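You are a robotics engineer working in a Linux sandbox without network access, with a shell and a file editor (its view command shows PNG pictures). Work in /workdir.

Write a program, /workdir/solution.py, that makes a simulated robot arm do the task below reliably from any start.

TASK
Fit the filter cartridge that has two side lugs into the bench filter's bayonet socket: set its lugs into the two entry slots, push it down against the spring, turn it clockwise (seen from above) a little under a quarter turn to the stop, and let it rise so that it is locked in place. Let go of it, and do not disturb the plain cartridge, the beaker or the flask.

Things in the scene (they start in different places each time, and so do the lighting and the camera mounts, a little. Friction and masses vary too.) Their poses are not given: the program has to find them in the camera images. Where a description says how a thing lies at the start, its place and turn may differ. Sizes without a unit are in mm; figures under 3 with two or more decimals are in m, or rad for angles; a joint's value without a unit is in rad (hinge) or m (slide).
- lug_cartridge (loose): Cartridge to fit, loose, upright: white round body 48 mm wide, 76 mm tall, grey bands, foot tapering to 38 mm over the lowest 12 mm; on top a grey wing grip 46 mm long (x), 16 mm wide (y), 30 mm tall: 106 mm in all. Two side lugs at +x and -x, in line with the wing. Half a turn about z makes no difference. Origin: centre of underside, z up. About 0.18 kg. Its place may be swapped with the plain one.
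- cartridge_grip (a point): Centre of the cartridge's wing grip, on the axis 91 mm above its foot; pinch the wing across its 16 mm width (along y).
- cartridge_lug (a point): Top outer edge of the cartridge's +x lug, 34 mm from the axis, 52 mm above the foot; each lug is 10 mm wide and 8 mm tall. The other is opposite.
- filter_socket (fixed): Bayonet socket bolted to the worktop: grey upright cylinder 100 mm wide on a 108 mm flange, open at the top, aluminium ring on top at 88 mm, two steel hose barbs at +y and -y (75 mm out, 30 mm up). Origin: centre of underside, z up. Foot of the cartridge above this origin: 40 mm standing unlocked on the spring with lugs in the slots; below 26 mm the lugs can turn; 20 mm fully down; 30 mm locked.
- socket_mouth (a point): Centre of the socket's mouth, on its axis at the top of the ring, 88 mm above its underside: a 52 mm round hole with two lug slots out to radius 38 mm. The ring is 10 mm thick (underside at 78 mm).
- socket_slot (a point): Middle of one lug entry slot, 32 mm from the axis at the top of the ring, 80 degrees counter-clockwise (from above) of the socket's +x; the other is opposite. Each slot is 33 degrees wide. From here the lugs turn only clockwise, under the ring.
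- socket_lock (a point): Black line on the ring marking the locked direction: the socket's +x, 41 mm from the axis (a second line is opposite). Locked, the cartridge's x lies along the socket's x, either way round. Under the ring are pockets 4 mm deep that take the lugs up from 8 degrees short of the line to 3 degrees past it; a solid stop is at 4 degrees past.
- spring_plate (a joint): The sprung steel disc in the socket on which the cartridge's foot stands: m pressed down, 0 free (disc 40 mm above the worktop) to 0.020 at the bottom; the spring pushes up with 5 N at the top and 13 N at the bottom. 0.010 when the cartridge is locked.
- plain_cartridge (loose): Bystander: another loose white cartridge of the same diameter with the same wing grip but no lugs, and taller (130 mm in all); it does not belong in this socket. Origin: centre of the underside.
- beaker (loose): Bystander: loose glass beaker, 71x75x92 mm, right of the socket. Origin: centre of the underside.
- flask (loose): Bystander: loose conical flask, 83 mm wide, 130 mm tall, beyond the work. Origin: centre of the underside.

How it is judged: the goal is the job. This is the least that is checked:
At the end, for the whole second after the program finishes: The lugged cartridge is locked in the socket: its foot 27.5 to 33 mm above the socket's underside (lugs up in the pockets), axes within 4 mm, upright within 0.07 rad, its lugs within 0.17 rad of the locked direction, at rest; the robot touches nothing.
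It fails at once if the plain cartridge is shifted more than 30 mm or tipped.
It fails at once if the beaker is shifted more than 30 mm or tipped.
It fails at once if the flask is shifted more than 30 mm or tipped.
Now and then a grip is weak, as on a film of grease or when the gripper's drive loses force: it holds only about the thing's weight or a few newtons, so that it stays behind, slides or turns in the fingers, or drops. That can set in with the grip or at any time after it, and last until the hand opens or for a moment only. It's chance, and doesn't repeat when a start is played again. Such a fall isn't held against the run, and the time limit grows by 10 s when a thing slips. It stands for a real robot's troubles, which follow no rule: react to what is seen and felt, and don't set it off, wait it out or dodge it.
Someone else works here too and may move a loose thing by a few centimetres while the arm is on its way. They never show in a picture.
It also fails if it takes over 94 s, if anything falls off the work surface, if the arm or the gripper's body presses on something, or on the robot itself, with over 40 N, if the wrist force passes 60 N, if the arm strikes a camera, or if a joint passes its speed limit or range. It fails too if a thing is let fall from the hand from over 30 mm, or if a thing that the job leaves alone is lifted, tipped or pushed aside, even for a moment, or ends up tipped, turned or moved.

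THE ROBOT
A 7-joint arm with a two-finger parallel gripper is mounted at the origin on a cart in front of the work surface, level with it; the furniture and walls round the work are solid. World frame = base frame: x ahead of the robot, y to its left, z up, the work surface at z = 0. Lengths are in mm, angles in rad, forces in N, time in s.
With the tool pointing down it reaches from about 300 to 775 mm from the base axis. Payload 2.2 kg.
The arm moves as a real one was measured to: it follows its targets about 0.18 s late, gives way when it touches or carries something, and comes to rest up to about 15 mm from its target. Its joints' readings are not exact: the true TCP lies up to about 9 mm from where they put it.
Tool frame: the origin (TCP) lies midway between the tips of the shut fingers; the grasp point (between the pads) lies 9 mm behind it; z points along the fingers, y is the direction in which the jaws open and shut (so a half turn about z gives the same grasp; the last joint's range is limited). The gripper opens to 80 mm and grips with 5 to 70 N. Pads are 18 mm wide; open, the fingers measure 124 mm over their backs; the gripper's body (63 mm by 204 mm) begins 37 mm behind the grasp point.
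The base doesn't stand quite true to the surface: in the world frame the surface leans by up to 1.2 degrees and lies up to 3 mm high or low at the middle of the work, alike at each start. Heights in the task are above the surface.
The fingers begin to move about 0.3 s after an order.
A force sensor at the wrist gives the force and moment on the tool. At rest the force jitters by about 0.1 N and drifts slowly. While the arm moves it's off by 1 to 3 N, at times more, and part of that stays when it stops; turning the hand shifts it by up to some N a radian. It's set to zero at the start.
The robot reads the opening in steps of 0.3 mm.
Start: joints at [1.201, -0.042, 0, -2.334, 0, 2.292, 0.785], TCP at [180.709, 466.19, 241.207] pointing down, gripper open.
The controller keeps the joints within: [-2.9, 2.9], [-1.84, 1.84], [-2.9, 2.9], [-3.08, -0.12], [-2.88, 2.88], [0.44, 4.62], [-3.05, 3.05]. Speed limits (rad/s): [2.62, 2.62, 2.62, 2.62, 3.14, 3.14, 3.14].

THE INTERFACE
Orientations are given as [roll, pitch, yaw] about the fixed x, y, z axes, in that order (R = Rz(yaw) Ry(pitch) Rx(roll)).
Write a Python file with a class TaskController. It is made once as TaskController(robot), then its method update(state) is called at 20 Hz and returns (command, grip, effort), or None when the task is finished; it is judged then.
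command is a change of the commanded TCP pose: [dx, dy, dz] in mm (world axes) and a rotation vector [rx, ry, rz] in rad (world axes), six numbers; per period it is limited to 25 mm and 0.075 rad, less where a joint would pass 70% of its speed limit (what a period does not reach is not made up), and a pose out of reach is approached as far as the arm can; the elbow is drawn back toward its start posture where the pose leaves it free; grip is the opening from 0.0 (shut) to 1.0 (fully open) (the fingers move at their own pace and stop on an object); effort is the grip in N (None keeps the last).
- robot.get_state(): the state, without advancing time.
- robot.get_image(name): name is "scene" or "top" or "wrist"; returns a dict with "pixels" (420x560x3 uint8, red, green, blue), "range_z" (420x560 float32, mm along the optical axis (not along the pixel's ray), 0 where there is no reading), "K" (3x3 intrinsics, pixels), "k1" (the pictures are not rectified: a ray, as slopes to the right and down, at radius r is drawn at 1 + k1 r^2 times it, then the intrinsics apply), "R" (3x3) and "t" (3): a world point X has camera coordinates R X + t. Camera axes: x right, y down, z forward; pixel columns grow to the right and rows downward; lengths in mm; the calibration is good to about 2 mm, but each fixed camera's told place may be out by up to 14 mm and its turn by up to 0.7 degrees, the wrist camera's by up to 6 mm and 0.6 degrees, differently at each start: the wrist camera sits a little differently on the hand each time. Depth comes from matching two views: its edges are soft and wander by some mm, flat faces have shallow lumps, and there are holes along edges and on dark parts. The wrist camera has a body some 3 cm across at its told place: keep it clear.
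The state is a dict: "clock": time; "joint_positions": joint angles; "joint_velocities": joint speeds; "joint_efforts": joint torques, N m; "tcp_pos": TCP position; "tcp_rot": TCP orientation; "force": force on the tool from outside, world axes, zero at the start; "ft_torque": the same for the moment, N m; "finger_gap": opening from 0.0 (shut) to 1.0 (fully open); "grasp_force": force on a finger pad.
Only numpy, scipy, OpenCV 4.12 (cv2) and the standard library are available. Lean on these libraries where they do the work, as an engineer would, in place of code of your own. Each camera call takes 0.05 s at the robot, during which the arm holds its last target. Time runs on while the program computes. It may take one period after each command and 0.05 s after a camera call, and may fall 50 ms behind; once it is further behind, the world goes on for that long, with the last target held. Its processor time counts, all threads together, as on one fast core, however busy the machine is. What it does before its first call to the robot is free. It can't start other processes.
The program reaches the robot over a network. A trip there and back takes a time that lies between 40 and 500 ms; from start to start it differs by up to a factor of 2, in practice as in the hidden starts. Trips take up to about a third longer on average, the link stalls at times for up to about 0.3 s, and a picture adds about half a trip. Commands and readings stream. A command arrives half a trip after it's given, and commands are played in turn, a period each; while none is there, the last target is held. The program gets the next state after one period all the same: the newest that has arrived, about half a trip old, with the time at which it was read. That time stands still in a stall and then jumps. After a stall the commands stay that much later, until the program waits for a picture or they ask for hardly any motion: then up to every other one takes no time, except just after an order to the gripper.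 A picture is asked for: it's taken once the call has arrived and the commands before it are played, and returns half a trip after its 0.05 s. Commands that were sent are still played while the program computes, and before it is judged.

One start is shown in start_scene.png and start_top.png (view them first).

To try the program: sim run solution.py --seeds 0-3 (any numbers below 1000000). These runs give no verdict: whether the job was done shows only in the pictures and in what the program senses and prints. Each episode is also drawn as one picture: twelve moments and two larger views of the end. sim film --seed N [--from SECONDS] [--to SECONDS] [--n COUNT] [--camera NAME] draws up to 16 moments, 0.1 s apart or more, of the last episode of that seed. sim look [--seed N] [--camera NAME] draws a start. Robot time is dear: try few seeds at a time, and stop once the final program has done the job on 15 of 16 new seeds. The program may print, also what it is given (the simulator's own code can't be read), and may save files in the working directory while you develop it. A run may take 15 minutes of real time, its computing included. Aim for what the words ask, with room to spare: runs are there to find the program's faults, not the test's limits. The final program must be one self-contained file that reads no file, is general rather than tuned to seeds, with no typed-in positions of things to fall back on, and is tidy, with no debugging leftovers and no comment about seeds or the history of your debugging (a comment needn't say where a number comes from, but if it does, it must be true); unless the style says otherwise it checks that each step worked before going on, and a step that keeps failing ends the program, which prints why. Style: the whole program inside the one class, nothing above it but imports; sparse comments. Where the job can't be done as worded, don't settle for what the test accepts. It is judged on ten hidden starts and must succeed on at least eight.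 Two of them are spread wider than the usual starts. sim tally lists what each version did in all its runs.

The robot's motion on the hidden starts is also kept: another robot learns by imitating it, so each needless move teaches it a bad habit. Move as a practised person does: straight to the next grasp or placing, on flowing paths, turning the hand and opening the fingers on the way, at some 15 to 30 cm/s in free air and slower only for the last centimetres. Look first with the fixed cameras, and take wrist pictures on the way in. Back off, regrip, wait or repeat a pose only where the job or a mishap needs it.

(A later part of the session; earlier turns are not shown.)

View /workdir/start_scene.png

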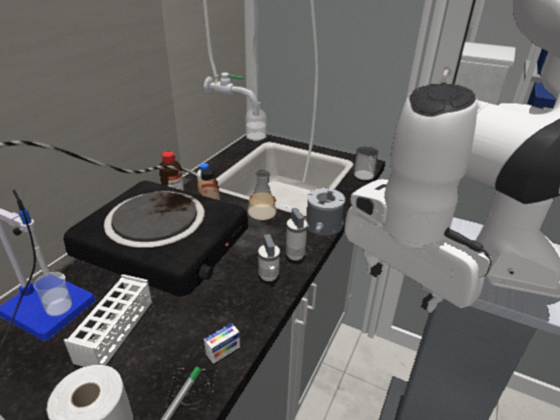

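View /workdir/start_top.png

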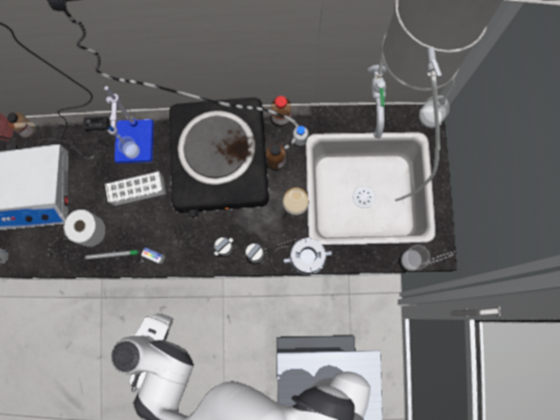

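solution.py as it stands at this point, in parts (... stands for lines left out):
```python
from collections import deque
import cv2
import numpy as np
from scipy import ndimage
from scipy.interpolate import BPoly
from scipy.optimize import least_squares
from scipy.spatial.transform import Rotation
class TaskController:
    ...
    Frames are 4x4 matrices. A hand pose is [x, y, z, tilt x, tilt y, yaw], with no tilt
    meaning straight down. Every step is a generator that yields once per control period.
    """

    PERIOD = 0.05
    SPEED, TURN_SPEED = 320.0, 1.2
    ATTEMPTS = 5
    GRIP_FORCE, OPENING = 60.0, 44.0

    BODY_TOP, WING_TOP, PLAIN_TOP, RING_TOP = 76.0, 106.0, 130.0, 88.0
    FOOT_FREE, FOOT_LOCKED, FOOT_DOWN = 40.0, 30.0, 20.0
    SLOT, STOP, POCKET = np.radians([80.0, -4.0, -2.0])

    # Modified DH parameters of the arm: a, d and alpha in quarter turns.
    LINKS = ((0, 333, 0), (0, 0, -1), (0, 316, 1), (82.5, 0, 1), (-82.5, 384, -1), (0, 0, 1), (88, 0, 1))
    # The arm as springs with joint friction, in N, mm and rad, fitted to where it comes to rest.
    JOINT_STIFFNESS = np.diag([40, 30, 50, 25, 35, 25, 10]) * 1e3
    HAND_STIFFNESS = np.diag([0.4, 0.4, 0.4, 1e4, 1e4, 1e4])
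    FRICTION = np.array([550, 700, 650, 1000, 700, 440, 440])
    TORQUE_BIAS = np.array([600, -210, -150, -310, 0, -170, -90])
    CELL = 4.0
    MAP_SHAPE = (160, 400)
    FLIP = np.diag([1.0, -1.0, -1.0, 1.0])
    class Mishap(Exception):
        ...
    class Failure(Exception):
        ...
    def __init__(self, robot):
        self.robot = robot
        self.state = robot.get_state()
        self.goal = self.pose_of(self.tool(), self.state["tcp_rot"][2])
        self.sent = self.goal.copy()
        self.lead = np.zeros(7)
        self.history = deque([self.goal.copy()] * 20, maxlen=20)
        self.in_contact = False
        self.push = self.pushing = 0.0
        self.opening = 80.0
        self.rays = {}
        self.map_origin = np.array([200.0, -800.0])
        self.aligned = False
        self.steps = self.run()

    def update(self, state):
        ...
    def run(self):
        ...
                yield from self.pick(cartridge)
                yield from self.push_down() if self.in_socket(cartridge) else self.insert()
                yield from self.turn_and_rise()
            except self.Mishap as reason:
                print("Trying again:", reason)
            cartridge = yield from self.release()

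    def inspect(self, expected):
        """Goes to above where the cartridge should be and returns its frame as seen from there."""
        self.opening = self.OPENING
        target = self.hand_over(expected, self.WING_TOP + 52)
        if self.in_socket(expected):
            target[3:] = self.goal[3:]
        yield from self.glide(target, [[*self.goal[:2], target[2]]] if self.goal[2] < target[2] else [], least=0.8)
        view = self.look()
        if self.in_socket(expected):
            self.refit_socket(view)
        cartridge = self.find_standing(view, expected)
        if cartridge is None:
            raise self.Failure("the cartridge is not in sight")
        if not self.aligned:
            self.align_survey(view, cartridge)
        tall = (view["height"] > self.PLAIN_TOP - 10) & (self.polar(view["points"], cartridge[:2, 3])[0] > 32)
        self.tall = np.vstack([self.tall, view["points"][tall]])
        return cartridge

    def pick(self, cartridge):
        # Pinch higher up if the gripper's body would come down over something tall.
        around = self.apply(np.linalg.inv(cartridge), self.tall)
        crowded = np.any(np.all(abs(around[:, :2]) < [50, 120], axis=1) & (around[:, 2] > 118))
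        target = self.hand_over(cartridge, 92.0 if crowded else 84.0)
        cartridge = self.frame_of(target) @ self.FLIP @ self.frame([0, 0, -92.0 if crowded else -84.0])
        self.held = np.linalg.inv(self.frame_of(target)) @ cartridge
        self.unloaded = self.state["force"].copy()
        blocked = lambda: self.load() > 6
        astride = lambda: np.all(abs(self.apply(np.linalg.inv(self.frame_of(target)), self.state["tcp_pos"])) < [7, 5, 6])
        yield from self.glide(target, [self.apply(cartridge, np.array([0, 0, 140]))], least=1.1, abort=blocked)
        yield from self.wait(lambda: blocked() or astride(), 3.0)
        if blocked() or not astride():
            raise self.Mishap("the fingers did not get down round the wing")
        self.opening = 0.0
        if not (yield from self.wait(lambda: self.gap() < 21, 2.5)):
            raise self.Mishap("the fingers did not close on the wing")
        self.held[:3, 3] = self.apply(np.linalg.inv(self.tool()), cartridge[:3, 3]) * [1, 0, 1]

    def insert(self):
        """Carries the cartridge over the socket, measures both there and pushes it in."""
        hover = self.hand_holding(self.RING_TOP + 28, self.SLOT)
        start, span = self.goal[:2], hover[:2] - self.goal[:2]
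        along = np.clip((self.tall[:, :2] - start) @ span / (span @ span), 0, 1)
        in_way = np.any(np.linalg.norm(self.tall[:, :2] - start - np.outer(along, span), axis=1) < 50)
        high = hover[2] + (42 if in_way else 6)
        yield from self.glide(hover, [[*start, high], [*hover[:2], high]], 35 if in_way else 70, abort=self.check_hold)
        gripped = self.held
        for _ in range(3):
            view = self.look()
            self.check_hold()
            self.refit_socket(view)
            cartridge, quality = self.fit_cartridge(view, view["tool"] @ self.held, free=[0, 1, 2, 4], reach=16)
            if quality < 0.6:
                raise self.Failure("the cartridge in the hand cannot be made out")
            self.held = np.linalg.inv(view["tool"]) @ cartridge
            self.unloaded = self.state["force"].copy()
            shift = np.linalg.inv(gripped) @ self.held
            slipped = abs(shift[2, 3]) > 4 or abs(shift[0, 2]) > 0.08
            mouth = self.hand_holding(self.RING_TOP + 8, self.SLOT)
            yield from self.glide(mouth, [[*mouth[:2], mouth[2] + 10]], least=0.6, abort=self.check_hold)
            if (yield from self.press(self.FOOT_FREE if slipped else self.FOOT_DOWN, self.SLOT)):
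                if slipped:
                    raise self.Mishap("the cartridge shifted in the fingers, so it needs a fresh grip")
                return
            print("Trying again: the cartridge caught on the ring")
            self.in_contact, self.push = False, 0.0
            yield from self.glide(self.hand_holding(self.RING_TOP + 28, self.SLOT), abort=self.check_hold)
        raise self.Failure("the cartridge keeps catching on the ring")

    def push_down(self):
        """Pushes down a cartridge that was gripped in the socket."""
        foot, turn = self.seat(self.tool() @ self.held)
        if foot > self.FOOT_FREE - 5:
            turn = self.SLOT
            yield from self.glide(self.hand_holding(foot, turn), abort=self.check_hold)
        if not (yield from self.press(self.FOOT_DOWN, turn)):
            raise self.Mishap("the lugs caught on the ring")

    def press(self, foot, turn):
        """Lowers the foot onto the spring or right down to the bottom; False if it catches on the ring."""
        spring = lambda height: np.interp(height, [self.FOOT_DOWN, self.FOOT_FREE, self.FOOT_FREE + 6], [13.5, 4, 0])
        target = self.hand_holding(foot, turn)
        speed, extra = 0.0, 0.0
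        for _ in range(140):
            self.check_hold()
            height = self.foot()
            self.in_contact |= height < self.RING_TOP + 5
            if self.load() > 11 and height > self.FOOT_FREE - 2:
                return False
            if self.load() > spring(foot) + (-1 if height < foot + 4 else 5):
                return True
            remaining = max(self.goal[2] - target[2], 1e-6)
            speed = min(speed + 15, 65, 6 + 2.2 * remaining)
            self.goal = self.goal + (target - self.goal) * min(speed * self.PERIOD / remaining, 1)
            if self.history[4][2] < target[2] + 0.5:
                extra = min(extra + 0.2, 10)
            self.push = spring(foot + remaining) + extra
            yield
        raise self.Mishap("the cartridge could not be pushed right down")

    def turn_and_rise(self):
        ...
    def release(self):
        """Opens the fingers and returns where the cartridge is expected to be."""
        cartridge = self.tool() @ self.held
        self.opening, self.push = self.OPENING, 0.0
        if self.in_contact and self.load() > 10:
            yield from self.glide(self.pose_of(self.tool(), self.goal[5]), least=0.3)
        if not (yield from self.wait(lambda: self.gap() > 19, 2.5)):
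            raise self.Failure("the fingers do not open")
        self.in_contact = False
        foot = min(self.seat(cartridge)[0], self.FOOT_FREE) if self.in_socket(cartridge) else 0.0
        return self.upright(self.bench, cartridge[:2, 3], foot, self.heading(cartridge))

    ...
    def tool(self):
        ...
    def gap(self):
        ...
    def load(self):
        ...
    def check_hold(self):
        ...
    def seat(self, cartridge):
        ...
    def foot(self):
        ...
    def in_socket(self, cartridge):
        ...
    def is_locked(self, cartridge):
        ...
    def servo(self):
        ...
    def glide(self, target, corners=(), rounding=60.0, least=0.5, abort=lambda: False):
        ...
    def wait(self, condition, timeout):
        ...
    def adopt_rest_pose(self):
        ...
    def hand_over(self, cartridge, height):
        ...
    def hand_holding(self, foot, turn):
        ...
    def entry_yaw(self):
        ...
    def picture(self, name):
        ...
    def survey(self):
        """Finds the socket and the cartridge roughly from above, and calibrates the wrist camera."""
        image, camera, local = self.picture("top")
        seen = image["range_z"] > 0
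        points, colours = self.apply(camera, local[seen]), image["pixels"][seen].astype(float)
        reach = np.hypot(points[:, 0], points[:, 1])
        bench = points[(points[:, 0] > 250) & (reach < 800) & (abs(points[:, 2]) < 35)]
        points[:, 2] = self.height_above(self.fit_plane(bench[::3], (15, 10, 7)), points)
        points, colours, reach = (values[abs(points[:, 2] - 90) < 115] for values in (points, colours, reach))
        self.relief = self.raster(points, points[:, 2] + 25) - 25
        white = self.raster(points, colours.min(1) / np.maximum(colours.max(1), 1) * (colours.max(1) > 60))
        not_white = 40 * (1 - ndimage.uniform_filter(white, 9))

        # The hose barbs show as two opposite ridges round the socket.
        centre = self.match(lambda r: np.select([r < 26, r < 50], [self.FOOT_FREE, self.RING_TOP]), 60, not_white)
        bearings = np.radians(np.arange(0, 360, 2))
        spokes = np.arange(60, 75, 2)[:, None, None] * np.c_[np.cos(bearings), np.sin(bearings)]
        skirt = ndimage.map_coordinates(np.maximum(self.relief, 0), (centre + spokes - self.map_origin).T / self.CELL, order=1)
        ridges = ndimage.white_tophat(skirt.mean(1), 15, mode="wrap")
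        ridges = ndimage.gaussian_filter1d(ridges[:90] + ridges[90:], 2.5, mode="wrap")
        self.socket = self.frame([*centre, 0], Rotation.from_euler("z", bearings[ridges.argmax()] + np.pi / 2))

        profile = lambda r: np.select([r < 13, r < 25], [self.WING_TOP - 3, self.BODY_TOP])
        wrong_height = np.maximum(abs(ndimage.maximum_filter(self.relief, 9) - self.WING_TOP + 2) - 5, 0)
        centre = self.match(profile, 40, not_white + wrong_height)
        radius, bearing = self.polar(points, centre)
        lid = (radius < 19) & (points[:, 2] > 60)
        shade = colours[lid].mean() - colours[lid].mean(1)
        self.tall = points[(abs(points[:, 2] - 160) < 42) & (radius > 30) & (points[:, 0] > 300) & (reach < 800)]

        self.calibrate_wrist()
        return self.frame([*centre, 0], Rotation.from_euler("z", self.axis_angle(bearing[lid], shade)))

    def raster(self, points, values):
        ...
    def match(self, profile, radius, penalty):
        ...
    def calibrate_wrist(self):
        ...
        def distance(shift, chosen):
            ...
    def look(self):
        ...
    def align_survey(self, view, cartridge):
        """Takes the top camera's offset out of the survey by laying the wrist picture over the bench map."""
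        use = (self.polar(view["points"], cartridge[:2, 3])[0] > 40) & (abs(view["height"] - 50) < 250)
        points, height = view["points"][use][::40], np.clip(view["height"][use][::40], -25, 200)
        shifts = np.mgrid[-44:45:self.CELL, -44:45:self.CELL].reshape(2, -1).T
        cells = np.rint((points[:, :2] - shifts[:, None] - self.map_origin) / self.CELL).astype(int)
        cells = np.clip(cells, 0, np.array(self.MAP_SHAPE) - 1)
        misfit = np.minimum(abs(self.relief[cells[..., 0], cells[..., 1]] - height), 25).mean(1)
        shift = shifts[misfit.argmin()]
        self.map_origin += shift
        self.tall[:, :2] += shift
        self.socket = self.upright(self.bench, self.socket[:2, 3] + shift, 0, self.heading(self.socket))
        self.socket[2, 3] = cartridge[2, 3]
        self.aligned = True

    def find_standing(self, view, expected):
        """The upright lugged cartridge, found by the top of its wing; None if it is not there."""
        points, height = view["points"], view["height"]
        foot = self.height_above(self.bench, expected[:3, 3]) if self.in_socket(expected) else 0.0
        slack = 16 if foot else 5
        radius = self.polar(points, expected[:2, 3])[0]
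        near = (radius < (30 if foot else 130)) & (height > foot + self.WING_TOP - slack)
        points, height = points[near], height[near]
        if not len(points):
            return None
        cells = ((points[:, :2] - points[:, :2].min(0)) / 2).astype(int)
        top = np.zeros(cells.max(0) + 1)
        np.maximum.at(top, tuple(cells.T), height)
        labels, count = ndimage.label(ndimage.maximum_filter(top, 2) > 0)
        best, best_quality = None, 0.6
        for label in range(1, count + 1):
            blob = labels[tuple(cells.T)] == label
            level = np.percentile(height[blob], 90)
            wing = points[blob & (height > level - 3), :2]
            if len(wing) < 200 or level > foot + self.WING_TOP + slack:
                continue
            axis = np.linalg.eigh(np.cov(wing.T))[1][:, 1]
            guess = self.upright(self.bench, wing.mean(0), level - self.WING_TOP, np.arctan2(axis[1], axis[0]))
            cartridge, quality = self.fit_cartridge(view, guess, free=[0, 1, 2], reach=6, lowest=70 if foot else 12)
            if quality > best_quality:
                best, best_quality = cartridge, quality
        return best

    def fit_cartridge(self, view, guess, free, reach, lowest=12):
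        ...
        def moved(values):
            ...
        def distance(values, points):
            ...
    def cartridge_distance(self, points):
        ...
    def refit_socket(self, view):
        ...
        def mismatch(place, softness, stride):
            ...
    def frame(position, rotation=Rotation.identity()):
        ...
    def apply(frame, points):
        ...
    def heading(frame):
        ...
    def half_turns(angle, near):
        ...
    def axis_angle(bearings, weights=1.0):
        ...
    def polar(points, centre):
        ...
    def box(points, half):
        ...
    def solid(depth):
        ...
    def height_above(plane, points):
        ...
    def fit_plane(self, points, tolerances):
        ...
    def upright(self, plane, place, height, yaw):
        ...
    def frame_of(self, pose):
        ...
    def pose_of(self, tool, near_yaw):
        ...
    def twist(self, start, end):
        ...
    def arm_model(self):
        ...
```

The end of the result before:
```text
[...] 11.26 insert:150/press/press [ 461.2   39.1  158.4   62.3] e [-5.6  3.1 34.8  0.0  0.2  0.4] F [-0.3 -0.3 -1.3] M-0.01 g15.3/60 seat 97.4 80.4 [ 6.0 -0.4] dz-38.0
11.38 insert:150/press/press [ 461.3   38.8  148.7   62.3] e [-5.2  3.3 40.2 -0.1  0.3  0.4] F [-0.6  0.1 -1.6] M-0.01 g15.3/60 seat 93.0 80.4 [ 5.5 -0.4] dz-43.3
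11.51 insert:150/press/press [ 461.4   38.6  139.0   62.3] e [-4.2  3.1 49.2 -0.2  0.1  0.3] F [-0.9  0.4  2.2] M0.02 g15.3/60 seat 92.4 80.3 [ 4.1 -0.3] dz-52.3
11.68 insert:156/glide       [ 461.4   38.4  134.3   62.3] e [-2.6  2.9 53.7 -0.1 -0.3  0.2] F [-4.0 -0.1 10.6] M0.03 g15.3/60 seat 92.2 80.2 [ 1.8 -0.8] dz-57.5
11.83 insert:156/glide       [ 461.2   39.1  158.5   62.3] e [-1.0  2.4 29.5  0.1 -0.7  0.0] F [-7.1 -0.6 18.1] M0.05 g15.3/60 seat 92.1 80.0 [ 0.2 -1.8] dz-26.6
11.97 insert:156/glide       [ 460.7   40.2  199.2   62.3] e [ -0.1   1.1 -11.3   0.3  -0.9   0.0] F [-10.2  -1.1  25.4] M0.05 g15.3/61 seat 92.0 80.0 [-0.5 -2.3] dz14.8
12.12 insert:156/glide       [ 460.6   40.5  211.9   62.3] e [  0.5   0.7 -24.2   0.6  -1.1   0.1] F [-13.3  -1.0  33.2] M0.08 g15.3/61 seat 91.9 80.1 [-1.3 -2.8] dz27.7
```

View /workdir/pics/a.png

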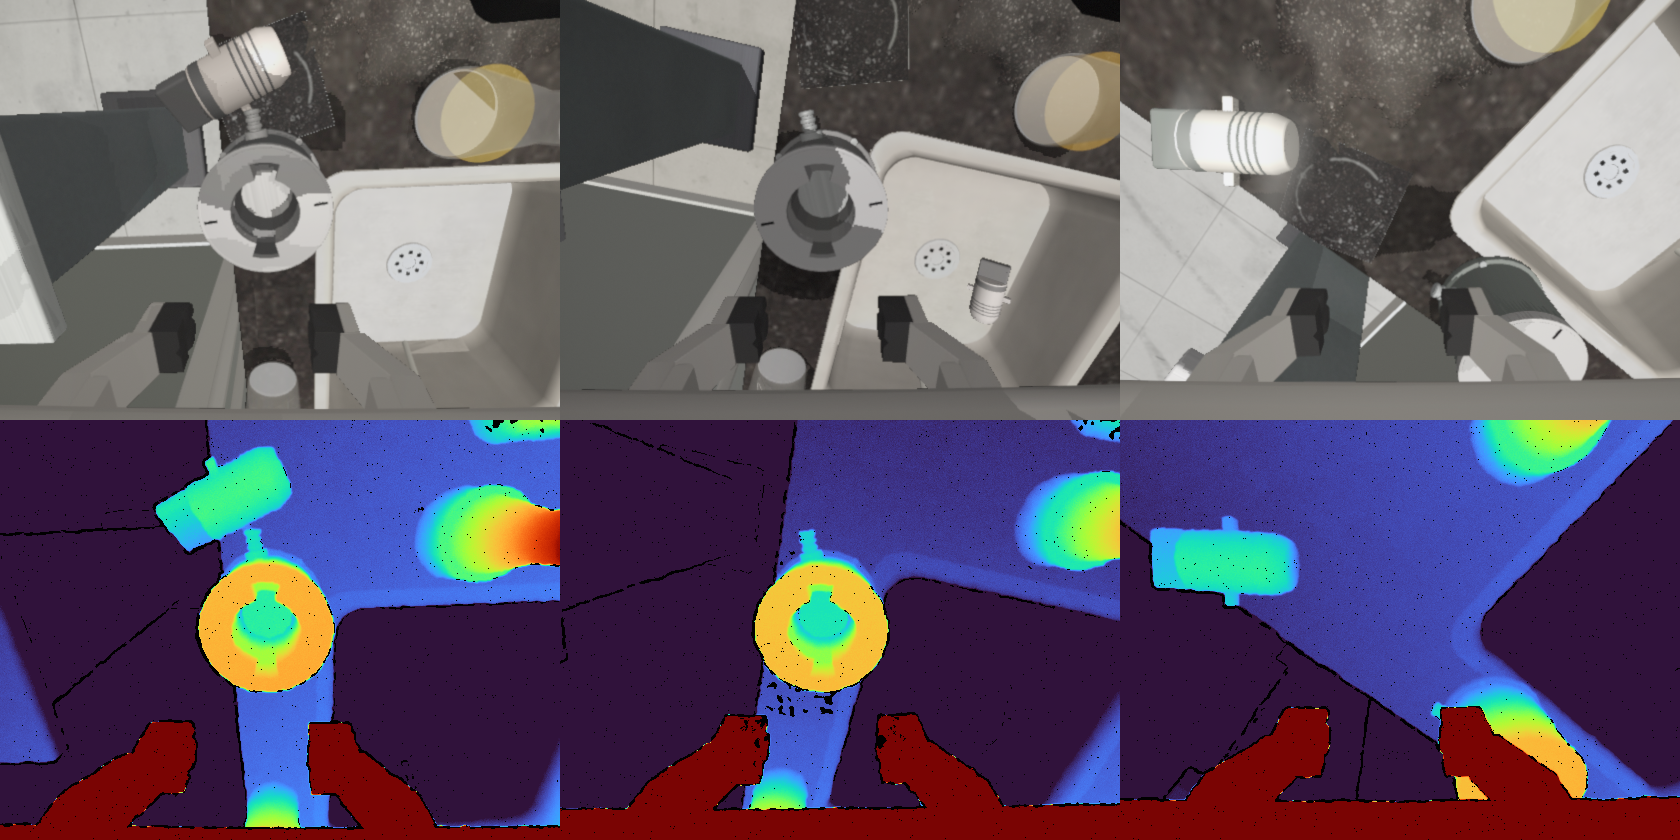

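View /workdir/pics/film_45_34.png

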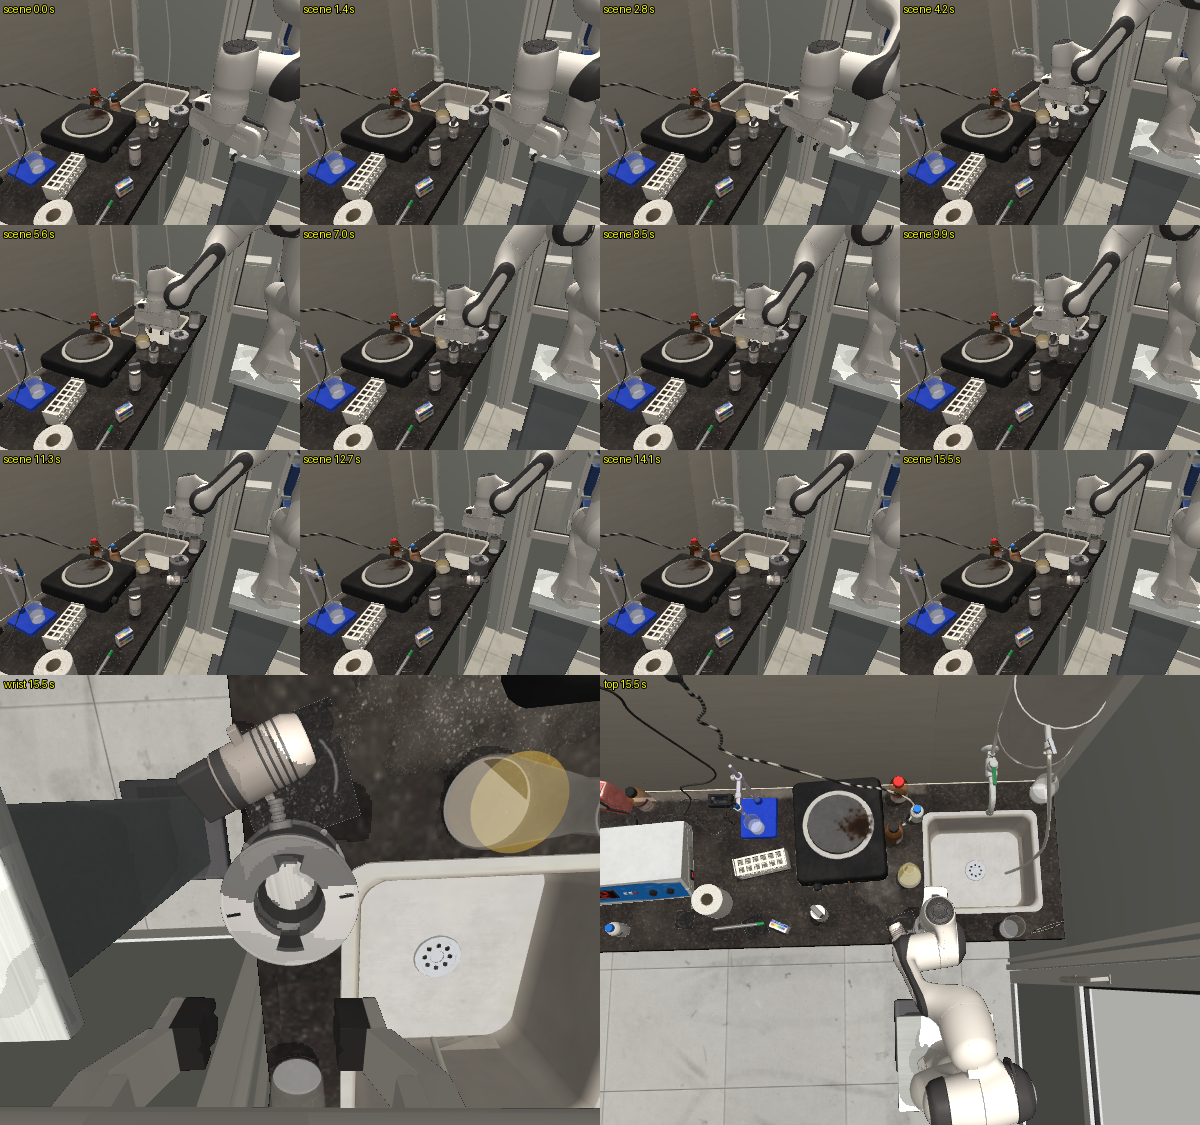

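```bash
cd /workdir; python3 - <<'E'
exec(open('ed.py').read())
sect("    def inspect","    def insert",'''    def inspect(self, expected):
        """Goes to above where the cartridge should be and returns its frame as seen from there."""
        for clearance in (52, 140):
            target = self.hand_over(expected, self.WING_TOP + clearance)
            if self.in_socket(expected):
                target[3:] = self.goal[3:]
            straight_up = [[*self.goal[:2], target[2]]] if self.goal[2] < target[2] else []
            yield from self.glide(target, straight_up, least=0.8)
            view = self.look()
            cartridge = None
            if self.in_socket(expected):
                self.refit_socket(view)
                cartridge = self.find_standing(view, self.socket, reach=30, foot=self.FOOT_SEATED, slack=16)
            if cartridge is None:
                cartridge = self.find_standing(view, expected, reach=2 * clearance + 25, foot=0, slack=5)
            if cartridge is not None:
                break
        else:
            raise self.Failure("the cartridge is not standing in sight; it may have fallen over")
        if not self.aligned:
            self.align_survey(view, cartridge)
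        tall = (view["height"] > self.PLAIN_TOP - 10) & (self.polar(view["points"], cartridge[:2, 3])[0] > 32)
        self.tall = np.vstack([self.tall, view["points"][tall, :2]])
        return cartridge

    def pick(self, cartridge):
        # Beside something tall, pinch higher up so that the gripper's body clears it, and open less.
        around = abs((self.tall - cartridge[:2, 3]) @ cartridge[:2, :2])
        crowded = np.all(around < [50, 120], axis=1).any() and not self.in_socket(cartridge)
        if np.all(around < [20, 52], axis=1).any():
            self.opening = self.NARROW_OPENING
        height = 92.0 if crowded else 84.0
        target = self.hand_over(cartridge, height)
        self.held = self.FLIP @ self.frame([0, 0, -height])
        self.unloaded = self.state["force"].copy()

        def blocked():
            return self.load() > 6

        def astride():
            return np.all(abs(self.apply(np.linalg.inv(self.frame_of(target)), self.state["tcp_pos"])) < [8, 7, 6])

        yield from self.glide(target, [self.apply(cartridge, np.array([0, 0, 140]))], least=1.1, abort=blocked)
        yield from self.wait(lambda: blocked() or astride(), 3.0)
        if blocked() or not astride():
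            raise self.Mishap("the fingers did not get down round the wing")
        self.opening = 0.0
        if not (yield from self.wait(lambda: self.gap() < 21, 2.5)):
            raise self.Mishap("the fingers did not close on the wing")
        self.held[:3, 3] = self.apply(np.linalg.inv(self.tool()), cartridge[:3, 3]) * [1, 0, 1]

''')
rep("GRIP_FORCE, OPENING = 60.0, 44.0","GRIP_FORCE = 60.0\n    OPENING, NARROW_OPENING = 44.0, 32.0")
rep("FOOT_FREE, FOOT_LOCKED, FOOT_DOWN = 40.0, 30.0, 20.0","FOOT_FREE, FOOT_LOCKED, FOOT_DOWN = 40.0, 30.0, 20.0\n    FOOT_SEATED = (FOOT_FREE + FOOT_LOCKED) / 2")
rep("self.opening = 80.0","self.opening = self.OPENING")
s=s.replace("self.tall[:, :2] - start","self.tall - start").replace("self.tall[:, :2] += shift","self.tall += shift")
rep("axis=1) < 50)\n        high","axis=1) < 58)\n        high")
rep("if foot > self.FOOT_FREE - 5:","if foot > self.FOOT_SEATED:")
rep("if self.load() > 11 and height > self.FOOT_FREE - 2:","if self.load() > spring(height) + 7 and height > self.FOOT_FREE - 2:")
rep("foot = min(self.seat(cartridge)[0], self.FOOT_FREE) if","foot = self.FOOT_SEATED if")
rep('''        self.tall = points[(abs(points[:, 2] - 160) < 42) & (radius > 30) & (points[:, 0] > 300) & (reach < 800)]
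''','''        tall = np.argwhere(self.relief > self.RING_TOP + 6) * self.CELL + self.map_origin
        self.tall = tall[(self.polar(tall, centre)[0] > 30) & (self.polar(tall, self.socket[:2, 3])[0] > 55)]
''')
rep('''        points, colours, reach = (values[abs(points[:, 2] - 90) < 115] for values in (points, colours, reach))
''','''        on_bench = (points[:, 2] > -25) & (points[:, 2] < 200)
        points, colours = points[on_bench], colours[on_bench]
''')
sect("    def find_standing","        points, height = points[near]",'''    def find_standing(self, view, place, reach, foot, slack):
        """The upright lugged cartridge near a place, found by the height of its wing; None if it is not there."""
        points, height = view["points"], view["height"]
        near = (self.polar(points, place[:2, 3])[0] < reach) & (height > foot + self.WING_TOP - slack)
''')
rep("if len(wing) < 200 or","if len(wing) < 150 or")
save()
E
awk 'length>120{print FILENAME":"FNR": "length}' solution.py; cat solution.py
```

```text
solution.py:385: 127
from collections import deque

import cv2
import numpy as np
from scipy import ndimage
from scipy.interpolate import BPoly
from scipy.optimize import least_squares
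from scipy.spatial.transform import Rotation


class TaskController:
    """Fits the lugged cartridge into the bayonet socket.

    Frames are 4x4 matrices. A hand pose is [x, y, z, tilt x, tilt y, yaw], with no tilt
    meaning straight down. Every step is a generator that yields once per control period.
    """

    PERIOD = 0.05
    SPEED, TURN_SPEED = 320.0, 1.2
    ATTEMPTS = 5
    GRIP_FORCE = 60.0
    OPENING, NARROW_OPENING = 44.0, 32.0

    BODY_TOP, WING_TOP, PLAIN_TOP, RING_TOP = 76.0, 106.0, 130.0, 88.0
    FOOT_FREE, FOOT_LOCKED, FOOT_DOWN = 40.0, 30.0, 20.0
    FOOT_SEATED = (FOOT_FREE + FOOT_LOCKED) / 2
    SLOT, STOP, POCKET = np.radians([80.0, -4.0, -2.0])

    # Modified DH parameters of the arm: a, d and alpha in quarter turns.
    LINKS = ((0, 333, 0), (0, 0, -1), (0, 316, 1), (82.5, 0, 1), (-82.5, 384, -1), (0, 0, 1), (88, 0, 1))
    # The arm as springs with joint friction, in N, mm and rad, fitted to where it comes to rest.
    JOINT_STIFFNESS = np.diag([40, 30, 50, 25, 35, 25, 10]) * 1e3
    HAND_STIFFNESS = np.diag([0.4, 0.4, 0.4, 1e4, 1e4, 1e4])
    FRICTION = np.array([550, 700, 650, 1000, 700, 440, 440])
    TORQUE_BIAS = np.array([600, -210, -150, -310, 0, -170, -90])

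    CELL = 4.0
    MAP_SHAPE = (160, 400)
    FLIP = np.diag([1.0, -1.0, -1.0, 1.0])

    class Mishap(Exception):
        """A step went wrong; let go, look and try again."""

    class Failure(Exception):
        """The job cannot be finished."""

    def __init__(self, robot):
        self.robot = robot
        self.state = robot.get_state()
        self.goal = self.pose_of(self.tool(), self.state["tcp_rot"][2])
        self.sent = self.goal.copy()
        self.lead = np.zeros(7)
        self.history = deque([self.goal.copy()] * 20, maxlen=20)
        self.in_contact = False
        self.push = self.pushing = 0.0
        self.opening = self.OPENING
        self.rays = {}
        self.map_origin = np.array([200.0, -800.0])
        self.aligned = False
        self.steps = self.run()

    def update(self, state):
        self.state = state
        try:
            next(self.steps)
        except StopIteration:
            return None
        except self.Failure as reason:
            print("Giving up:", reason)
            return None
        return self.servo(), self.opening / 80.0, self.GRIP_FORCE

    # ---- The job ----

    def run(self):
        cartridge = self.survey()
        for attempt in range(self.ATTEMPTS + 1):
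            cartridge = yield from self.inspect(cartridge)
            if self.is_locked(cartridge):
                print("The cartridge is locked in the socket.")
                return
            if attempt == self.ATTEMPTS:
                raise self.Failure("the cartridge is still not locked after %d attempts" % attempt)
            try:
                yield from self.pick(cartridge)
                yield from self.push_down() if self.in_socket(cartridge) else self.insert()
                yield from self.turn_and_rise()
            except self.Mishap as reason:
                print("Trying again:", reason)
            cartridge = yield from self.release()

    def inspect(self, expected):
        """Goes to above where the cartridge should be and returns its frame as seen from there."""
        for clearance in (52, 140):
            target = self.hand_over(expected, self.WING_TOP + clearance)
            if self.in_socket(expected):
                target[3:] = self.goal[3:]
            straight_up = [[*self.goal[:2], target[2]]] if self.goal[2] < target[2] else []
            yield from self.glide(target, straight_up, least=0.8)
            view = self.look()
            cartridge = None
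            if self.in_socket(expected):
                self.refit_socket(view)
                cartridge = self.find_standing(view, self.socket, reach=30, foot=self.FOOT_SEATED, slack=16)
            if cartridge is None:
                cartridge = self.find_standing(view, expected, reach=2 * clearance + 25, foot=0, slack=5)
            if cartridge is not None:
                break
        else:
            raise self.Failure("the cartridge is not standing in sight; it may have fallen over")
        if not self.aligned:
            self.align_survey(view, cartridge)
        tall = (view["height"] > self.PLAIN_TOP - 10) & (self.polar(view["points"], cartridge[:2, 3])[0] > 32)
        self.tall = np.vstack([self.tall, view["points"][tall, :2]])
        return cartridge

    def pick(self, cartridge):
        # Beside something tall, pinch higher up so that the gripper's body clears it, and open less.
        around = abs((self.tall - cartridge[:2, 3]) @ cartridge[:2, :2])
        crowded = np.all(around < [50, 120], axis=1).any() and not self.in_socket(cartridge)
        if np.all(around < [20, 52], axis=1).any():
            self.opening = self.NARROW_OPENING
        height = 92.0 if crowded else 84.0
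        target = self.hand_over(cartridge, height)
        self.held = self.FLIP @ self.frame([0, 0, -height])
        self.unloaded = self.state["force"].copy()

        def blocked():
            return self.load() > 6

        def astride():
            return np.all(abs(self.apply(np.linalg.inv(self.frame_of(target)), self.state["tcp_pos"])) < [8, 7, 6])

        yield from self.glide(target, [self.apply(cartridge, np.array([0, 0, 140]))], least=1.1, abort=blocked)
        yield from self.wait(lambda: blocked() or astride(), 3.0)
        if blocked() or not astride():
            raise self.Mishap("the fingers did not get down round the wing")
        self.opening = 0.0
        if not (yield from self.wait(lambda: self.gap() < 21, 2.5)):
            raise self.Mishap("the fingers did not close on the wing")
        self.held[:3, 3] = self.apply(np.linalg.inv(self.tool()), cartridge[:3, 3]) * [1, 0, 1]

    def insert(self):
        """Carries the cartridge over the socket, measures both there and pushes it in."""
        hover = self.hand_holding(self.RING_TOP + 28, self.SLOT)
        start, span = self.goal[:2], hover[:2] - self.goal[:2]
        along = np.clip((self.tall - start) @ span / (span @ span), 0, 1)
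        in_way = np.any(np.linalg.norm(self.tall - start - np.outer(along, span), axis=1) < 58)
        high = hover[2] + (42 if in_way else 6)
        yield from self.glide(hover, [[*start, high], [*hover[:2], high]], 35 if in_way else 70, abort=self.check_hold)
        gripped = self.held
        for _ in range(3):
            view = self.look()
            self.check_hold()
            self.refit_socket(view)
            cartridge, quality = self.fit_cartridge(view, view["tool"] @ self.held, free=[0, 1, 2, 4], reach=16)
            if quality < 0.6:
                raise self.Failure("the cartridge in the hand cannot be made out")
            self.held = np.linalg.inv(view["tool"]) @ cartridge
            self.unloaded = self.state["force"].copy()
            shift = np.linalg.inv(gripped) @ self.held
            slipped = abs(shift[2, 3]) > 4 or abs(shift[0, 2]) > 0.08
            mouth = self.hand_holding(self.RING_TOP + 8, self.SLOT)
            yield from self.glide(mouth, [[*mouth[:2], mouth[2] + 10]], least=0.6, abort=self.check_hold)
            if (yield from self.press(self.FOOT_FREE if slipped else self.FOOT_DOWN, self.SLOT)):
                if slipped:
                    raise self.Mishap("the cartridge shifted in the fingers, so it needs a fresh grip")
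                return
            print("Trying again: the cartridge caught on the ring")
            self.in_contact, self.push = False, 0.0
            yield from self.glide(self.hand_holding(self.RING_TOP + 28, self.SLOT), abort=self.check_hold)
        raise self.Failure("the cartridge keeps catching on the ring")

    def push_down(self):
        """Pushes down a cartridge that was gripped in the socket."""
        foot, turn = self.seat(self.tool() @ self.held)
        if foot > self.FOOT_SEATED:
            turn = self.SLOT
            yield from self.glide(self.hand_holding(foot, turn), abort=self.check_hold)
        if not (yield from self.press(self.FOOT_DOWN, turn)):
            raise self.Mishap("the lugs caught on the ring")

    def press(self, foot, turn):
        """Lowers the foot onto the spring or right down to the bottom; False if it catches on the ring."""
        spring = lambda height: np.interp(height, [self.FOOT_DOWN, self.FOOT_FREE, self.FOOT_FREE + 6], [13.5, 4, 0])
        target = self.hand_holding(foot, turn)
        speed, extra = 0.0, 0.0
        for _ in range(140):
            self.check_hold()
            height = self.foot()
            self.in_contact |= height < self.RING_TOP + 5
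            if self.load() > spring(height) + 7 and height > self.FOOT_FREE - 2:
                return False
            if self.load() > spring(foot) + (-1 if height < foot + 4 else 5):
                return True
            remaining = max(self.goal[2] - target[2], 1e-6)
            speed = min(speed + 15, 65, 6 + 2.2 * remaining)
            self.goal = self.goal + (target - self.goal) * min(speed * self.PERIOD / remaining, 1)
            if self.history[4][2] < target[2] + 0.5:
                extra = min(extra + 0.2, 10)
            self.push = spring(foot + remaining) + extra
            yield
        raise self.Mishap("the cartridge could not be pushed right down")

    def turn_and_rise(self):
        target = self.hand_holding(self.FOOT_DOWN, self.STOP - 0.08)
        free = self.state["ft_torque"][2]
        short = lambda: self.seat(self.tool() @ self.held)[1] - self.STOP
        stopped = lambda: self.state["ft_torque"][2] - free > (0.3 if short() < 0.06 else 0.8) or self.gap() > 18
        yield from self.glide(target, abort=stopped)
        for tick in range(50):
            self.check_hold()
            if stopped():
                break
            self.goal[5] -= 0.003 * (tick > 12)
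            yield
        error = short()
        if not stopped() or self.gap() > 18 or abs(error) > 0.1:
            raise self.Mishap("the turn did not end at the stop")

        # The pockets end just before the stop, so ease back a little while rising.
        locked = self.foot() + self.FOOT_LOCKED - self.FOOT_DOWN
        self.push = 0.0
        yield from self.glide(self.hand_holding(locked + 2, self.POCKET + error + 0.03), least=0.9)
        if not (yield from self.wait(lambda: self.foot() > locked - 2.5, 1.5)):
            raise self.Mishap("the cartridge did not rise with the hand")

    def release(self):
        """Opens the fingers and returns where the cartridge is expected to be."""
        cartridge = self.tool() @ self.held
        self.opening, self.push = self.OPENING, 0.0
        if self.in_contact and self.load() > 10:
            yield from self.glide(self.pose_of(self.tool(), self.goal[5]), least=0.3)
        if not (yield from self.wait(lambda: self.gap() > 19, 2.5)):
            raise self.Failure("the fingers do not open")
        self.in_contact = False
        foot = self.FOOT_SEATED if self.in_socket(cartridge) else 0.0
        return self.upright(self.bench, cartridge[:2, 3], foot, self.heading(cartridge))

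    # ---- Senses and checks ----

    def tool(self):
        return self.frame(self.state["tcp_pos"], Rotation.from_euler("xyz", self.state["tcp_rot"]))

    def gap(self):
        return 80.0 * self.state["finger_gap"]

    def load(self):
        return self.state["force"][2] - self.unloaded[2]

    def check_hold(self):
        if self.gap() < 10:
            raise self.Mishap("the cartridge slipped out of the fingers")

    def seat(self, cartridge):
        """Height of the foot in the socket and the lugs' angle from the lock line."""
        local = np.linalg.inv(self.socket) @ cartridge
        return local[2, 3], self.half_turns(self.heading(local), self.SLOT / 2)

    def foot(self):
        return self.seat(self.tool() @ self.held)[0]

    def in_socket(self, cartridge):
        return np.linalg.norm(cartridge[:2, 3] - self.socket[:2, 3]) < 30

    def is_locked(self, cartridge):
        foot, turn = self.seat(cartridge)
        return self.in_socket(cartridge) and abs(foot - self.FOOT_LOCKED) < 2 and abs(turn - self.POCKET) < 0.13

    # ---- Motion ----

    def servo(self):
        """The next command: the goal, led by enough to overcome joint friction and to push as asked."""
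        jacobian, stiffness = self.arm_model()
        inverse = np.linalg.pinv(jacobian)
        if not self.in_contact:
            travel = inverse @ self.twist(self.history[-1], self.goal)
            sliding = self.TORQUE_BIAS + np.sign(travel) * self.FRICTION
            self.lead += (sliding - self.lead) * np.minimum(abs(travel) / 0.008, 0.4)

            # Readings are late by an uncertain time: only what no recent goal explains counts as error.
            recent = np.array(self.history)[:-6]
            slack = np.array([0.7, 0.7, 0.7, 0.005, 0.005, 0.005])
            actual = self.pose_of(self.tool(), recent[-1, 5])
            error = np.clip(actual, recent.min(0) - slack, recent.max(0) + slack) - actual
            self.lead += 0.05 * stiffness @ inverse @ np.clip(error, -8 * slack, 8 * slack)
        self.history.append(self.goal.copy())
        self.pushing += np.clip(self.push - self.pushing, -1.2, 1.2)

        wanted = self.goal + jacobian @ np.linalg.solve(stiffness, self.lead - jacobian[2] * self.pushing)
        step = self.twist(self.sent, wanted)
        share = 1 / max(1.0, np.linalg.norm(step[:3]) / 24, np.linalg.norm(step[3:]) / 0.072)
        before, self.sent = self.sent, self.sent + share * (wanted - self.sent)
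        return self.twist(before, self.sent)

    def glide(self, target, corners=(), rounding=60.0, least=0.5, abort=lambda: False):
        """Minimum-jerk move to a pose along a polyline with rounded corners; False if aborted."""
        start = self.goal.copy()
        knots = np.array([start[:3], *corners, target[:3]])
        path = [knots[0]]
        for before, corner, after in zip(knots, knots[1:], knots[2:]):
            ends = [corner + (end - corner) * min(0.5, rounding / (np.linalg.norm(end - corner) + 1e-6))
                    for end in (before, after)]
            path.extend(BPoly(np.array([ends[0], corner, ends[1]])[:, None], [0, 1])(np.linspace(0, 1, 15)))
        path = np.array([*path, knots[-1]])
        distance = np.r_[0, np.cumsum(np.linalg.norm(np.diff(path, axis=0), axis=1) + 1e-9)]
        turn = target[3:] - start[3:]
        duration = max(least, 1.875 * distance[-1] / self.SPEED, 1.875 * np.linalg.norm(turn) / self.TURN_SPEED)
        for phase in np.linspace(0, 1, round(duration / self.PERIOD) + 1)[1:]:
            if abort():
                return False
            done = phase ** 3 * (10 - 15 * phase + 6 * phase ** 2)
            position = [np.interp(done * distance[-1], distance, axis) for axis in path.T]
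< truncated lines 315-380 >
...       not_white = 40 * (1 - ndimage.uniform_filter(white, 9))

        # The hose barbs show as two opposite ridges round the socket.
        centre = self.match(lambda r: np.select([r < 26, r < 50], [self.FOOT_FREE, self.RING_TOP]), 60, not_white)
        bearings = np.radians(np.arange(0, 360, 2))
        spokes = np.arange(60, 75, 2)[:, None, None] * np.c_[np.cos(bearings), np.sin(bearings)]
        skirt = ndimage.map_coordinates(np.maximum(self.relief, 0), (centre + spokes - self.map_origin).T / self.CELL, order=1)
        ridges = ndimage.white_tophat(skirt.mean(1), 15, mode="wrap")
        ridges = ndimage.gaussian_filter1d(ridges[:90] + ridges[90:], 2.5, mode="wrap")
        self.socket = self.frame([*centre, 0], Rotation.from_euler("z", bearings[ridges.argmax()] + np.pi / 2))

        profile = lambda r: np.select([r < 13, r < 25], [self.WING_TOP - 3, self.BODY_TOP])
        wrong_height = np.maximum(abs(ndimage.maximum_filter(self.relief, 9) - self.WING_TOP + 2) - 5, 0)
        centre = self.match(profile, 40, not_white + wrong_height)
        radius, bearing = self.polar(points, centre)
        lid = (radius < 19) & (points[:, 2] > 60)
        shade = colours[lid].mean() - colours[lid].mean(1)
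        tall = np.argwhere(self.relief > self.RING_TOP + 6) * self.CELL + self.map_origin
        self.tall = tall[(self.polar(tall, centre)[0] > 30) & (self.polar(tall, self.socket[:2, 3])[0] > 55)]

        self.calibrate_wrist()
        return self.frame([*centre, 0], Rotation.from_euler("z", self.axis_angle(bearing[lid], shade)))

    def raster(self, points, values):
        """Mean of the values over each cell of the bench map."""
        edges = [low + self.CELL * (np.arange(n + 1) - 0.5) for low, n in zip(self.map_origin, self.MAP_SHAPE)]
        total, count = (ndimage.gaussian_filter(np.histogram2d(*points[:, :2].T, edges, weights=weights)[0], 0.6)
                        for weights in (values, None))
        return (total / np.maximum(count, 1e-6)).astype(np.float32)

    def match(self, profile, radius, penalty):
        """Place within reach where the bench map best fits a round height profile."""
        span = np.arange(-radius, radius + 1, self.CELL)
        radii = np.hypot(*np.meshgrid(span, span))
        template = ndimage.gaussian_filter(profile(radii).astype(np.float32), 1.3)
        mask = (radii <= radius).astype(np.float32)
        relief = np.pad(np.maximum(self.relief, 0), len(span) // 2)
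        misfit = np.sqrt(abs(cv2.matchTemplate(relief, template, cv2.TM_SQDIFF, mask=mask)) / mask.sum()) + penalty
        places = np.moveaxis(np.indices(self.MAP_SHAPE), 0, -1) * self.CELL + self.map_origin
        misfit[abs(np.linalg.norm(places, axis=2) - 540) > 240] = np.inf
        best = np.unravel_index(misfit.argmin(), misfit.shape)
        if misfit[best] > 34:
            raise self.Failure("the socket or the cartridge is not in the top camera's picture")
        return places[best]

    def calibrate_wrist(self):
        """Corrects the wrist camera's place on the hand by where it sees the finger pads."""
        _, camera, local = self.picture("wrist")
        self.told_mount = np.linalg.inv(self.tool()) @ camera
        points = self.apply(self.told_mount, local[self.solid(local[..., 2])])
        points = points[np.all(abs(points - [0, 0, -12]) < [20, 58, 16], axis=1)][::2]
        centre, half = np.array([0, self.gap() / 2 + 4, -9.2]), np.array([8.8, 4, 9.2])

        def distance(shift, chosen):
            moved = chosen + shift
            moved[:, 1] = abs(moved[:, 1])
            return self.box(moved - centre, half)

        shift = np.zeros(3)
        for tolerance in (6, 3, 1.5):
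            pads = points[abs(points[:, 1] + shift[1]) < self.gap() / 2 + 4 + tolerance / 2]
            shift = least_squares(distance, shift, args=(pads,), loss="cauchy", f_scale=tolerance / 3).x
        self.mount = self.frame(shift) @ self.told_mount

    def look(self):
        """A wrist picture as points in the world, without the hand's own."""
        image, camera, local = self.picture("wrist")
        tool = camera @ np.linalg.inv(self.told_mount)
        self.adopt_rest_pose()
        keep = self.solid(local[..., 2])
        in_hand = self.apply(self.mount, local[keep])
        own = (in_hand[:, 2] < 3) & (abs(in_hand[:, 0]) < 16) & (abs(in_hand[:, 1]) > self.gap() / 2 - 2)
        own |= in_hand[:, 2] < -38
        points = self.apply(tool, in_hand[~own])
        self.bench = self.fit_plane(points[abs(points[:, 2]) < 20][::20], (8, 4, 2))
        return {"image": image, "tool": tool, "camera": tool @ self.mount, "local": local,
                "points": points, "height": self.height_above(self.bench, points)}

    def align_survey(self, view, cartridge):
        """Takes the top camera's offset out of the survey by laying the wrist picture over the bench map."""
        use = (self.polar(view["points"], cartridge[:2, 3])[0] > 40) & (abs(view["height"] - 50) < 250)
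        points, height = view["points"][use][::40], np.clip(view["height"][use][::40], -25, 200)
        shifts = np.mgrid[-44:45:self.CELL, -44:45:self.CELL].reshape(2, -1).T
        cells = np.rint((points[:, :2] - shifts[:, None] - self.map_origin) / self.CELL).astype(int)
        cells = np.clip(cells, 0, np.array(self.MAP_SHAPE) - 1)
        misfit = np.minimum(abs(self.relief[cells[..., 0], cells[..., 1]] - height), 25).mean(1)
        shift = shifts[misfit.argmin()]
        self.map_origin += shift
        self.tall += shift
        self.socket = self.upright(self.bench, self.socket[:2, 3] + shift, 0, self.heading(self.socket))
        self.socket[2, 3] = cartridge[2, 3]
        self.aligned = True

    def find_standing(self, view, place, reach, foot, slack):
        """The upright lugged cartridge near a place, found by the height of its wing; None if it is not there."""
        points, height = view["points"], view["height"]
        near = (self.polar(points, place[:2, 3])[0] < reach) & (height > foot + self.WING_TOP - slack)
        points, height = points[near], height[near]
        if not len(points):
            return None
        cells = ((points[:, :2] - points[:, :2].min(0)) / 2).astype(int)
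        top = np.zeros(cells.max(0) + 1)
        np.maximum.at(top, tuple(cells.T), height)
        labels, count = ndimage.label(ndimage.maximum_filter(top, 2) > 0)
        best, best_quality = None, 0.6
        for label in range(1, count + 1):
            blob = labels[tuple(cells.T)] == label
            level = np.percentile(height[blob], 90)
            wing = points[blob & (height > level - 3), :2]
            if len(wing) < 150 or level > foot + self.WING_TOP + slack:
                continue
            axis = np.linalg.eigh(np.cov(wing.T))[1][:, 1]
            guess = self.upright(self.bench, wing.mean(0), level - self.WING_TOP, np.arctan2(axis[1], axis[0]))
            cartridge, quality = self.fit_cartridge(view, guess, free=[0, 1, 2], reach=6, lowest=70 if foot else 12)
            if quality > best_quality:
                best, best_quality = cartridge, quality
        return best

    def fit_cartridge(self, view, guess, free, reach, lowest=12):
        """Fits the cartridge's shape to the points near a guess; returns its frame and the share that fit."""
        middle = self.frame([0, 0, self.BODY_TOP])

        def moved(values):
            change = np.zeros(6)
            change[free] = values
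            return middle @ self.frame(change[:3], Rotation.from_rotvec(change[3:] / 40)) @ np.linalg.inv(middle)

        def distance(values, points):
            return self.cartridge_distance(self.apply(np.linalg.inv(moved(values)), points))

        points = self.apply(np.linalg.inv(guess), view["points"])
        points = points[(np.hypot(points[:, 0], points[:, 1]) < 40 + reach) & (points[:, 2] > lowest)]
        points = points[::max(1, len(points) // 1500)]
        values = np.zeros(len(free))
        for tolerance in (reach, 4):
            near = points[abs(distance(values, points)) < tolerance]
            if len(near) < 100:
                return guess, 0.0
            values = least_squares(distance, values, args=(near,), loss="cauchy", f_scale=tolerance / 4,
                                   max_nfev=15, ftol=1e-4).x
        error = abs(distance(values, points))
        return guess @ moved(values), np.sum(error < 1.5) / np.sum(error < 8)

    def cartridge_distance(self, points):
        radial = np.c_[np.hypot(points[:, 0], points[:, 1]), points[:, 2] - 38]
        return np.minimum.reduce([self.box(radial, [24, 38]),
                                  self.box(points - [0, 0, 88], [23, 8, 18]),
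                                  self.box(points - [0, 0, 48], [34, 5, 4])])

    def refit_socket(self, view):
        """Fits the ring's plane, then its outline with the slots, then the black lock lines."""
        points = view["points"]
        ring = self.polar(points, self.socket[:2, 3])[0] < 65
        ring &= abs(points[:, 2] - self.socket[2, 3] - self.RING_TOP) < 14
        if ring.sum() < 600:
            raise self.Failure("the socket's ring is not in sight")
        plane = self.fit_plane(points[ring], (3, 1.5, 1.5))

        # Each pixel's ray either ends on the ring's plane, passes through it or is hidden before it.
        camera, depth = view["camera"], view["local"][..., 2]
        rays = self.rays["wrist"][depth > 0] @ camera[:3, :3].T
        length = -self.height_above(plane, camera[:3, 3]) / (rays[:, 2] - rays[:, :2] @ plane[:2])
        crossings = camera[:3, 3] + rays * length[:, None]
        beyond = depth[depth > 0] - length
        use = (self.polar(crossings, self.socket[:2, 3])[0] < 85) & (beyond > -3) & (length > 0)
        use &= ~ndimage.maximum_filter((depth > 0) & (depth < length[use].min() - 5), 5)[depth > 0]
        spots, on_ring = crossings[use, :2], beyond[use] < 2.5
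        grey = view["image"]["pixels"][depth > 0][use].mean(1)

        def mismatch(place, softness, stride):
            radius, bearing = self.polar(spots[::stride], place[:2])
            from_slot = abs(self.half_turns(bearing - place[2] / 40 - self.SLOT, 0))
            slot = np.maximum(radius - 38, radius * (from_slot - np.radians(16.5)))
            inside = np.minimum.reduce([50 - radius, radius - 26, slot])
            return 0.5 + 0.5 * np.tanh(inside / softness) - on_ring[::stride]

        place = least_squares(mismatch, [*self.socket[:2, 3], 0], args=(6, 7), ftol=1e-3).x
        turns = 40 * np.radians(np.arange(0, 180, 4))
        place[2] = min(turns, key=lambda turn: np.sum(mismatch([*place[:2], turn], 1, 3) ** 2))
        place = least_squares(mismatch, place, args=(1, 2), ftol=1e-4).x
        if np.sum(mismatch(place, 0.5, 1) ** 2) > 0.2 * on_ring.sum():
            raise self.Failure("what is seen does not match the socket's ring")

        yaw = place[2] / 40
        radius, bearing = self.polar(spots, place[:2])
        from_line = self.half_turns(bearing - yaw, 0)
        band = on_ring & (abs(radius - 42) < 3) & (abs(from_line) < 0.15)
        if band.sum() > 30:
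            line = band & (grey < 0.65 * np.percentile(grey[band], 20))
            if line.sum() >= 6:
                yaw += from_line[line].mean()
        self.socket = self.upright(plane, place[:2], -self.RING_TOP, yaw)

    # ---- Geometry ----

    @staticmethod
    def frame(position, rotation=Rotation.identity()):
        frame = np.eye(4)
        frame[:3, :3], frame[:3, 3] = rotation.as_matrix(), position
        return frame

    @staticmethod
    def apply(frame, points):
        return points @ frame[:3, :3].T + frame[:3, 3]

    @staticmethod
    def heading(frame):
        return np.arctan2(frame[1, 0], frame[0, 0])

    @staticmethod
    def half_turns(angle, near):
        return (angle - near + np.pi / 2) % np.pi - np.pi / 2 + near

    @staticmethod
    def axis_angle(bearings, weights=1.0):
        return np.angle(np.sum(weights * np.exp(2j * bearings))) / 2

    @staticmethod
    def polar(points, centre):
        x, y = (points[:, :2] - centre).T
        return np.hypot(x, y), np.arctan2(y, x)

    @staticmethod
    def box(points, half):
        """Signed distance to a box centred on the origin."""
        excess = abs(points) - half
        return np.linalg.norm(np.maximum(excess, 0), axis=1) + np.minimum(excess.max(1), 0)

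    @staticmethod
    def solid(depth):
        """Pixels that have a reading and are not smeared across an edge."""
        kernel = np.ones((3, 3), np.uint8)
        nearest = cv2.erode(np.where(depth > 0, depth, np.inf).astype(np.float32), kernel)
        return (depth > 0) & (cv2.dilate(depth, kernel) - nearest < 0.05 * depth)

    @staticmethod
    def height_above(plane, points):
        return points[..., 2] - points[..., :2] @ plane[:2] - plane[2]

    def fit_plane(self, points, tolerances):
        if len(points) < 50:
            raise self.Failure("the work surface is not in sight")
        plane = np.array([0, 0, np.median(points[:, 2])])
        for tolerance in tolerances:
            near = points[abs(self.height_above(plane, points)) < tolerance]
            plane = np.linalg.lstsq(np.c_[near[:, :2], np.ones(len(near))], near[:, 2], rcond=None)[0]
        return plane

    def upright(self, plane, place, height, yaw):
        """A frame square to a plane, at a height above a place on it."""
        rotation = Rotation.from_rotvec([plane[1], -plane[0], 0]) * Rotation.from_euler("z", yaw)
        return self.frame([*place, place @ plane[:2] + plane[2]], rotation) @ self.frame([0, 0, height])

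    def frame_of(self, pose):
        rotation = Rotation.from_rotvec([*pose[3:5], 0]) * Rotation.from_euler("z", pose[5])
        return self.frame(pose[:3], rotation) @ self.FLIP

    def pose_of(self, tool, near_yaw):
        rotation = Rotation.from_matrix((tool @ self.FLIP)[:3, :3])
        z, w = rotation.as_quat()[2:]
        yaw = 2 * self.half_turns(np.arctan2(z, w), near_yaw / 2)
        tilt = (rotation * Rotation.from_euler("z", -yaw)).as_rotvec()
        return np.r_[tool[:3, 3], tilt[:2], yaw]

    def twist(self, start, end):
        turn = self.frame_of(end)[:3, :3] @ self.frame_of(start)[:3, :3].T
        return np.r_[end[:3] - start[:3], Rotation.from_matrix(turn).as_rotvec()]

    def arm_model(self):
        """The Jacobian at the TCP and the stiffness in joint space."""
        link, columns = np.eye(4), []
        for (a, d, alpha), angle in zip(self.LINKS, self.state["joint_positions"]):
            rotation = Rotation.from_euler("XZ", [alpha * np.pi / 2, angle])
            link = link @ self.frame(rotation.apply([0, 0, d]) + [a, 0, 0], rotation)
            columns.append(np.r_[np.cross(link[:3, 2], self.state["tcp_pos"] - link[:3, 3]), link[:3, 2]])
        jacobian = np.array(columns).T
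        return jacobian, self.JOINT_STIFFNESS + jacobian.T @ self.HAND_STIFFNESS @ jacobian
```

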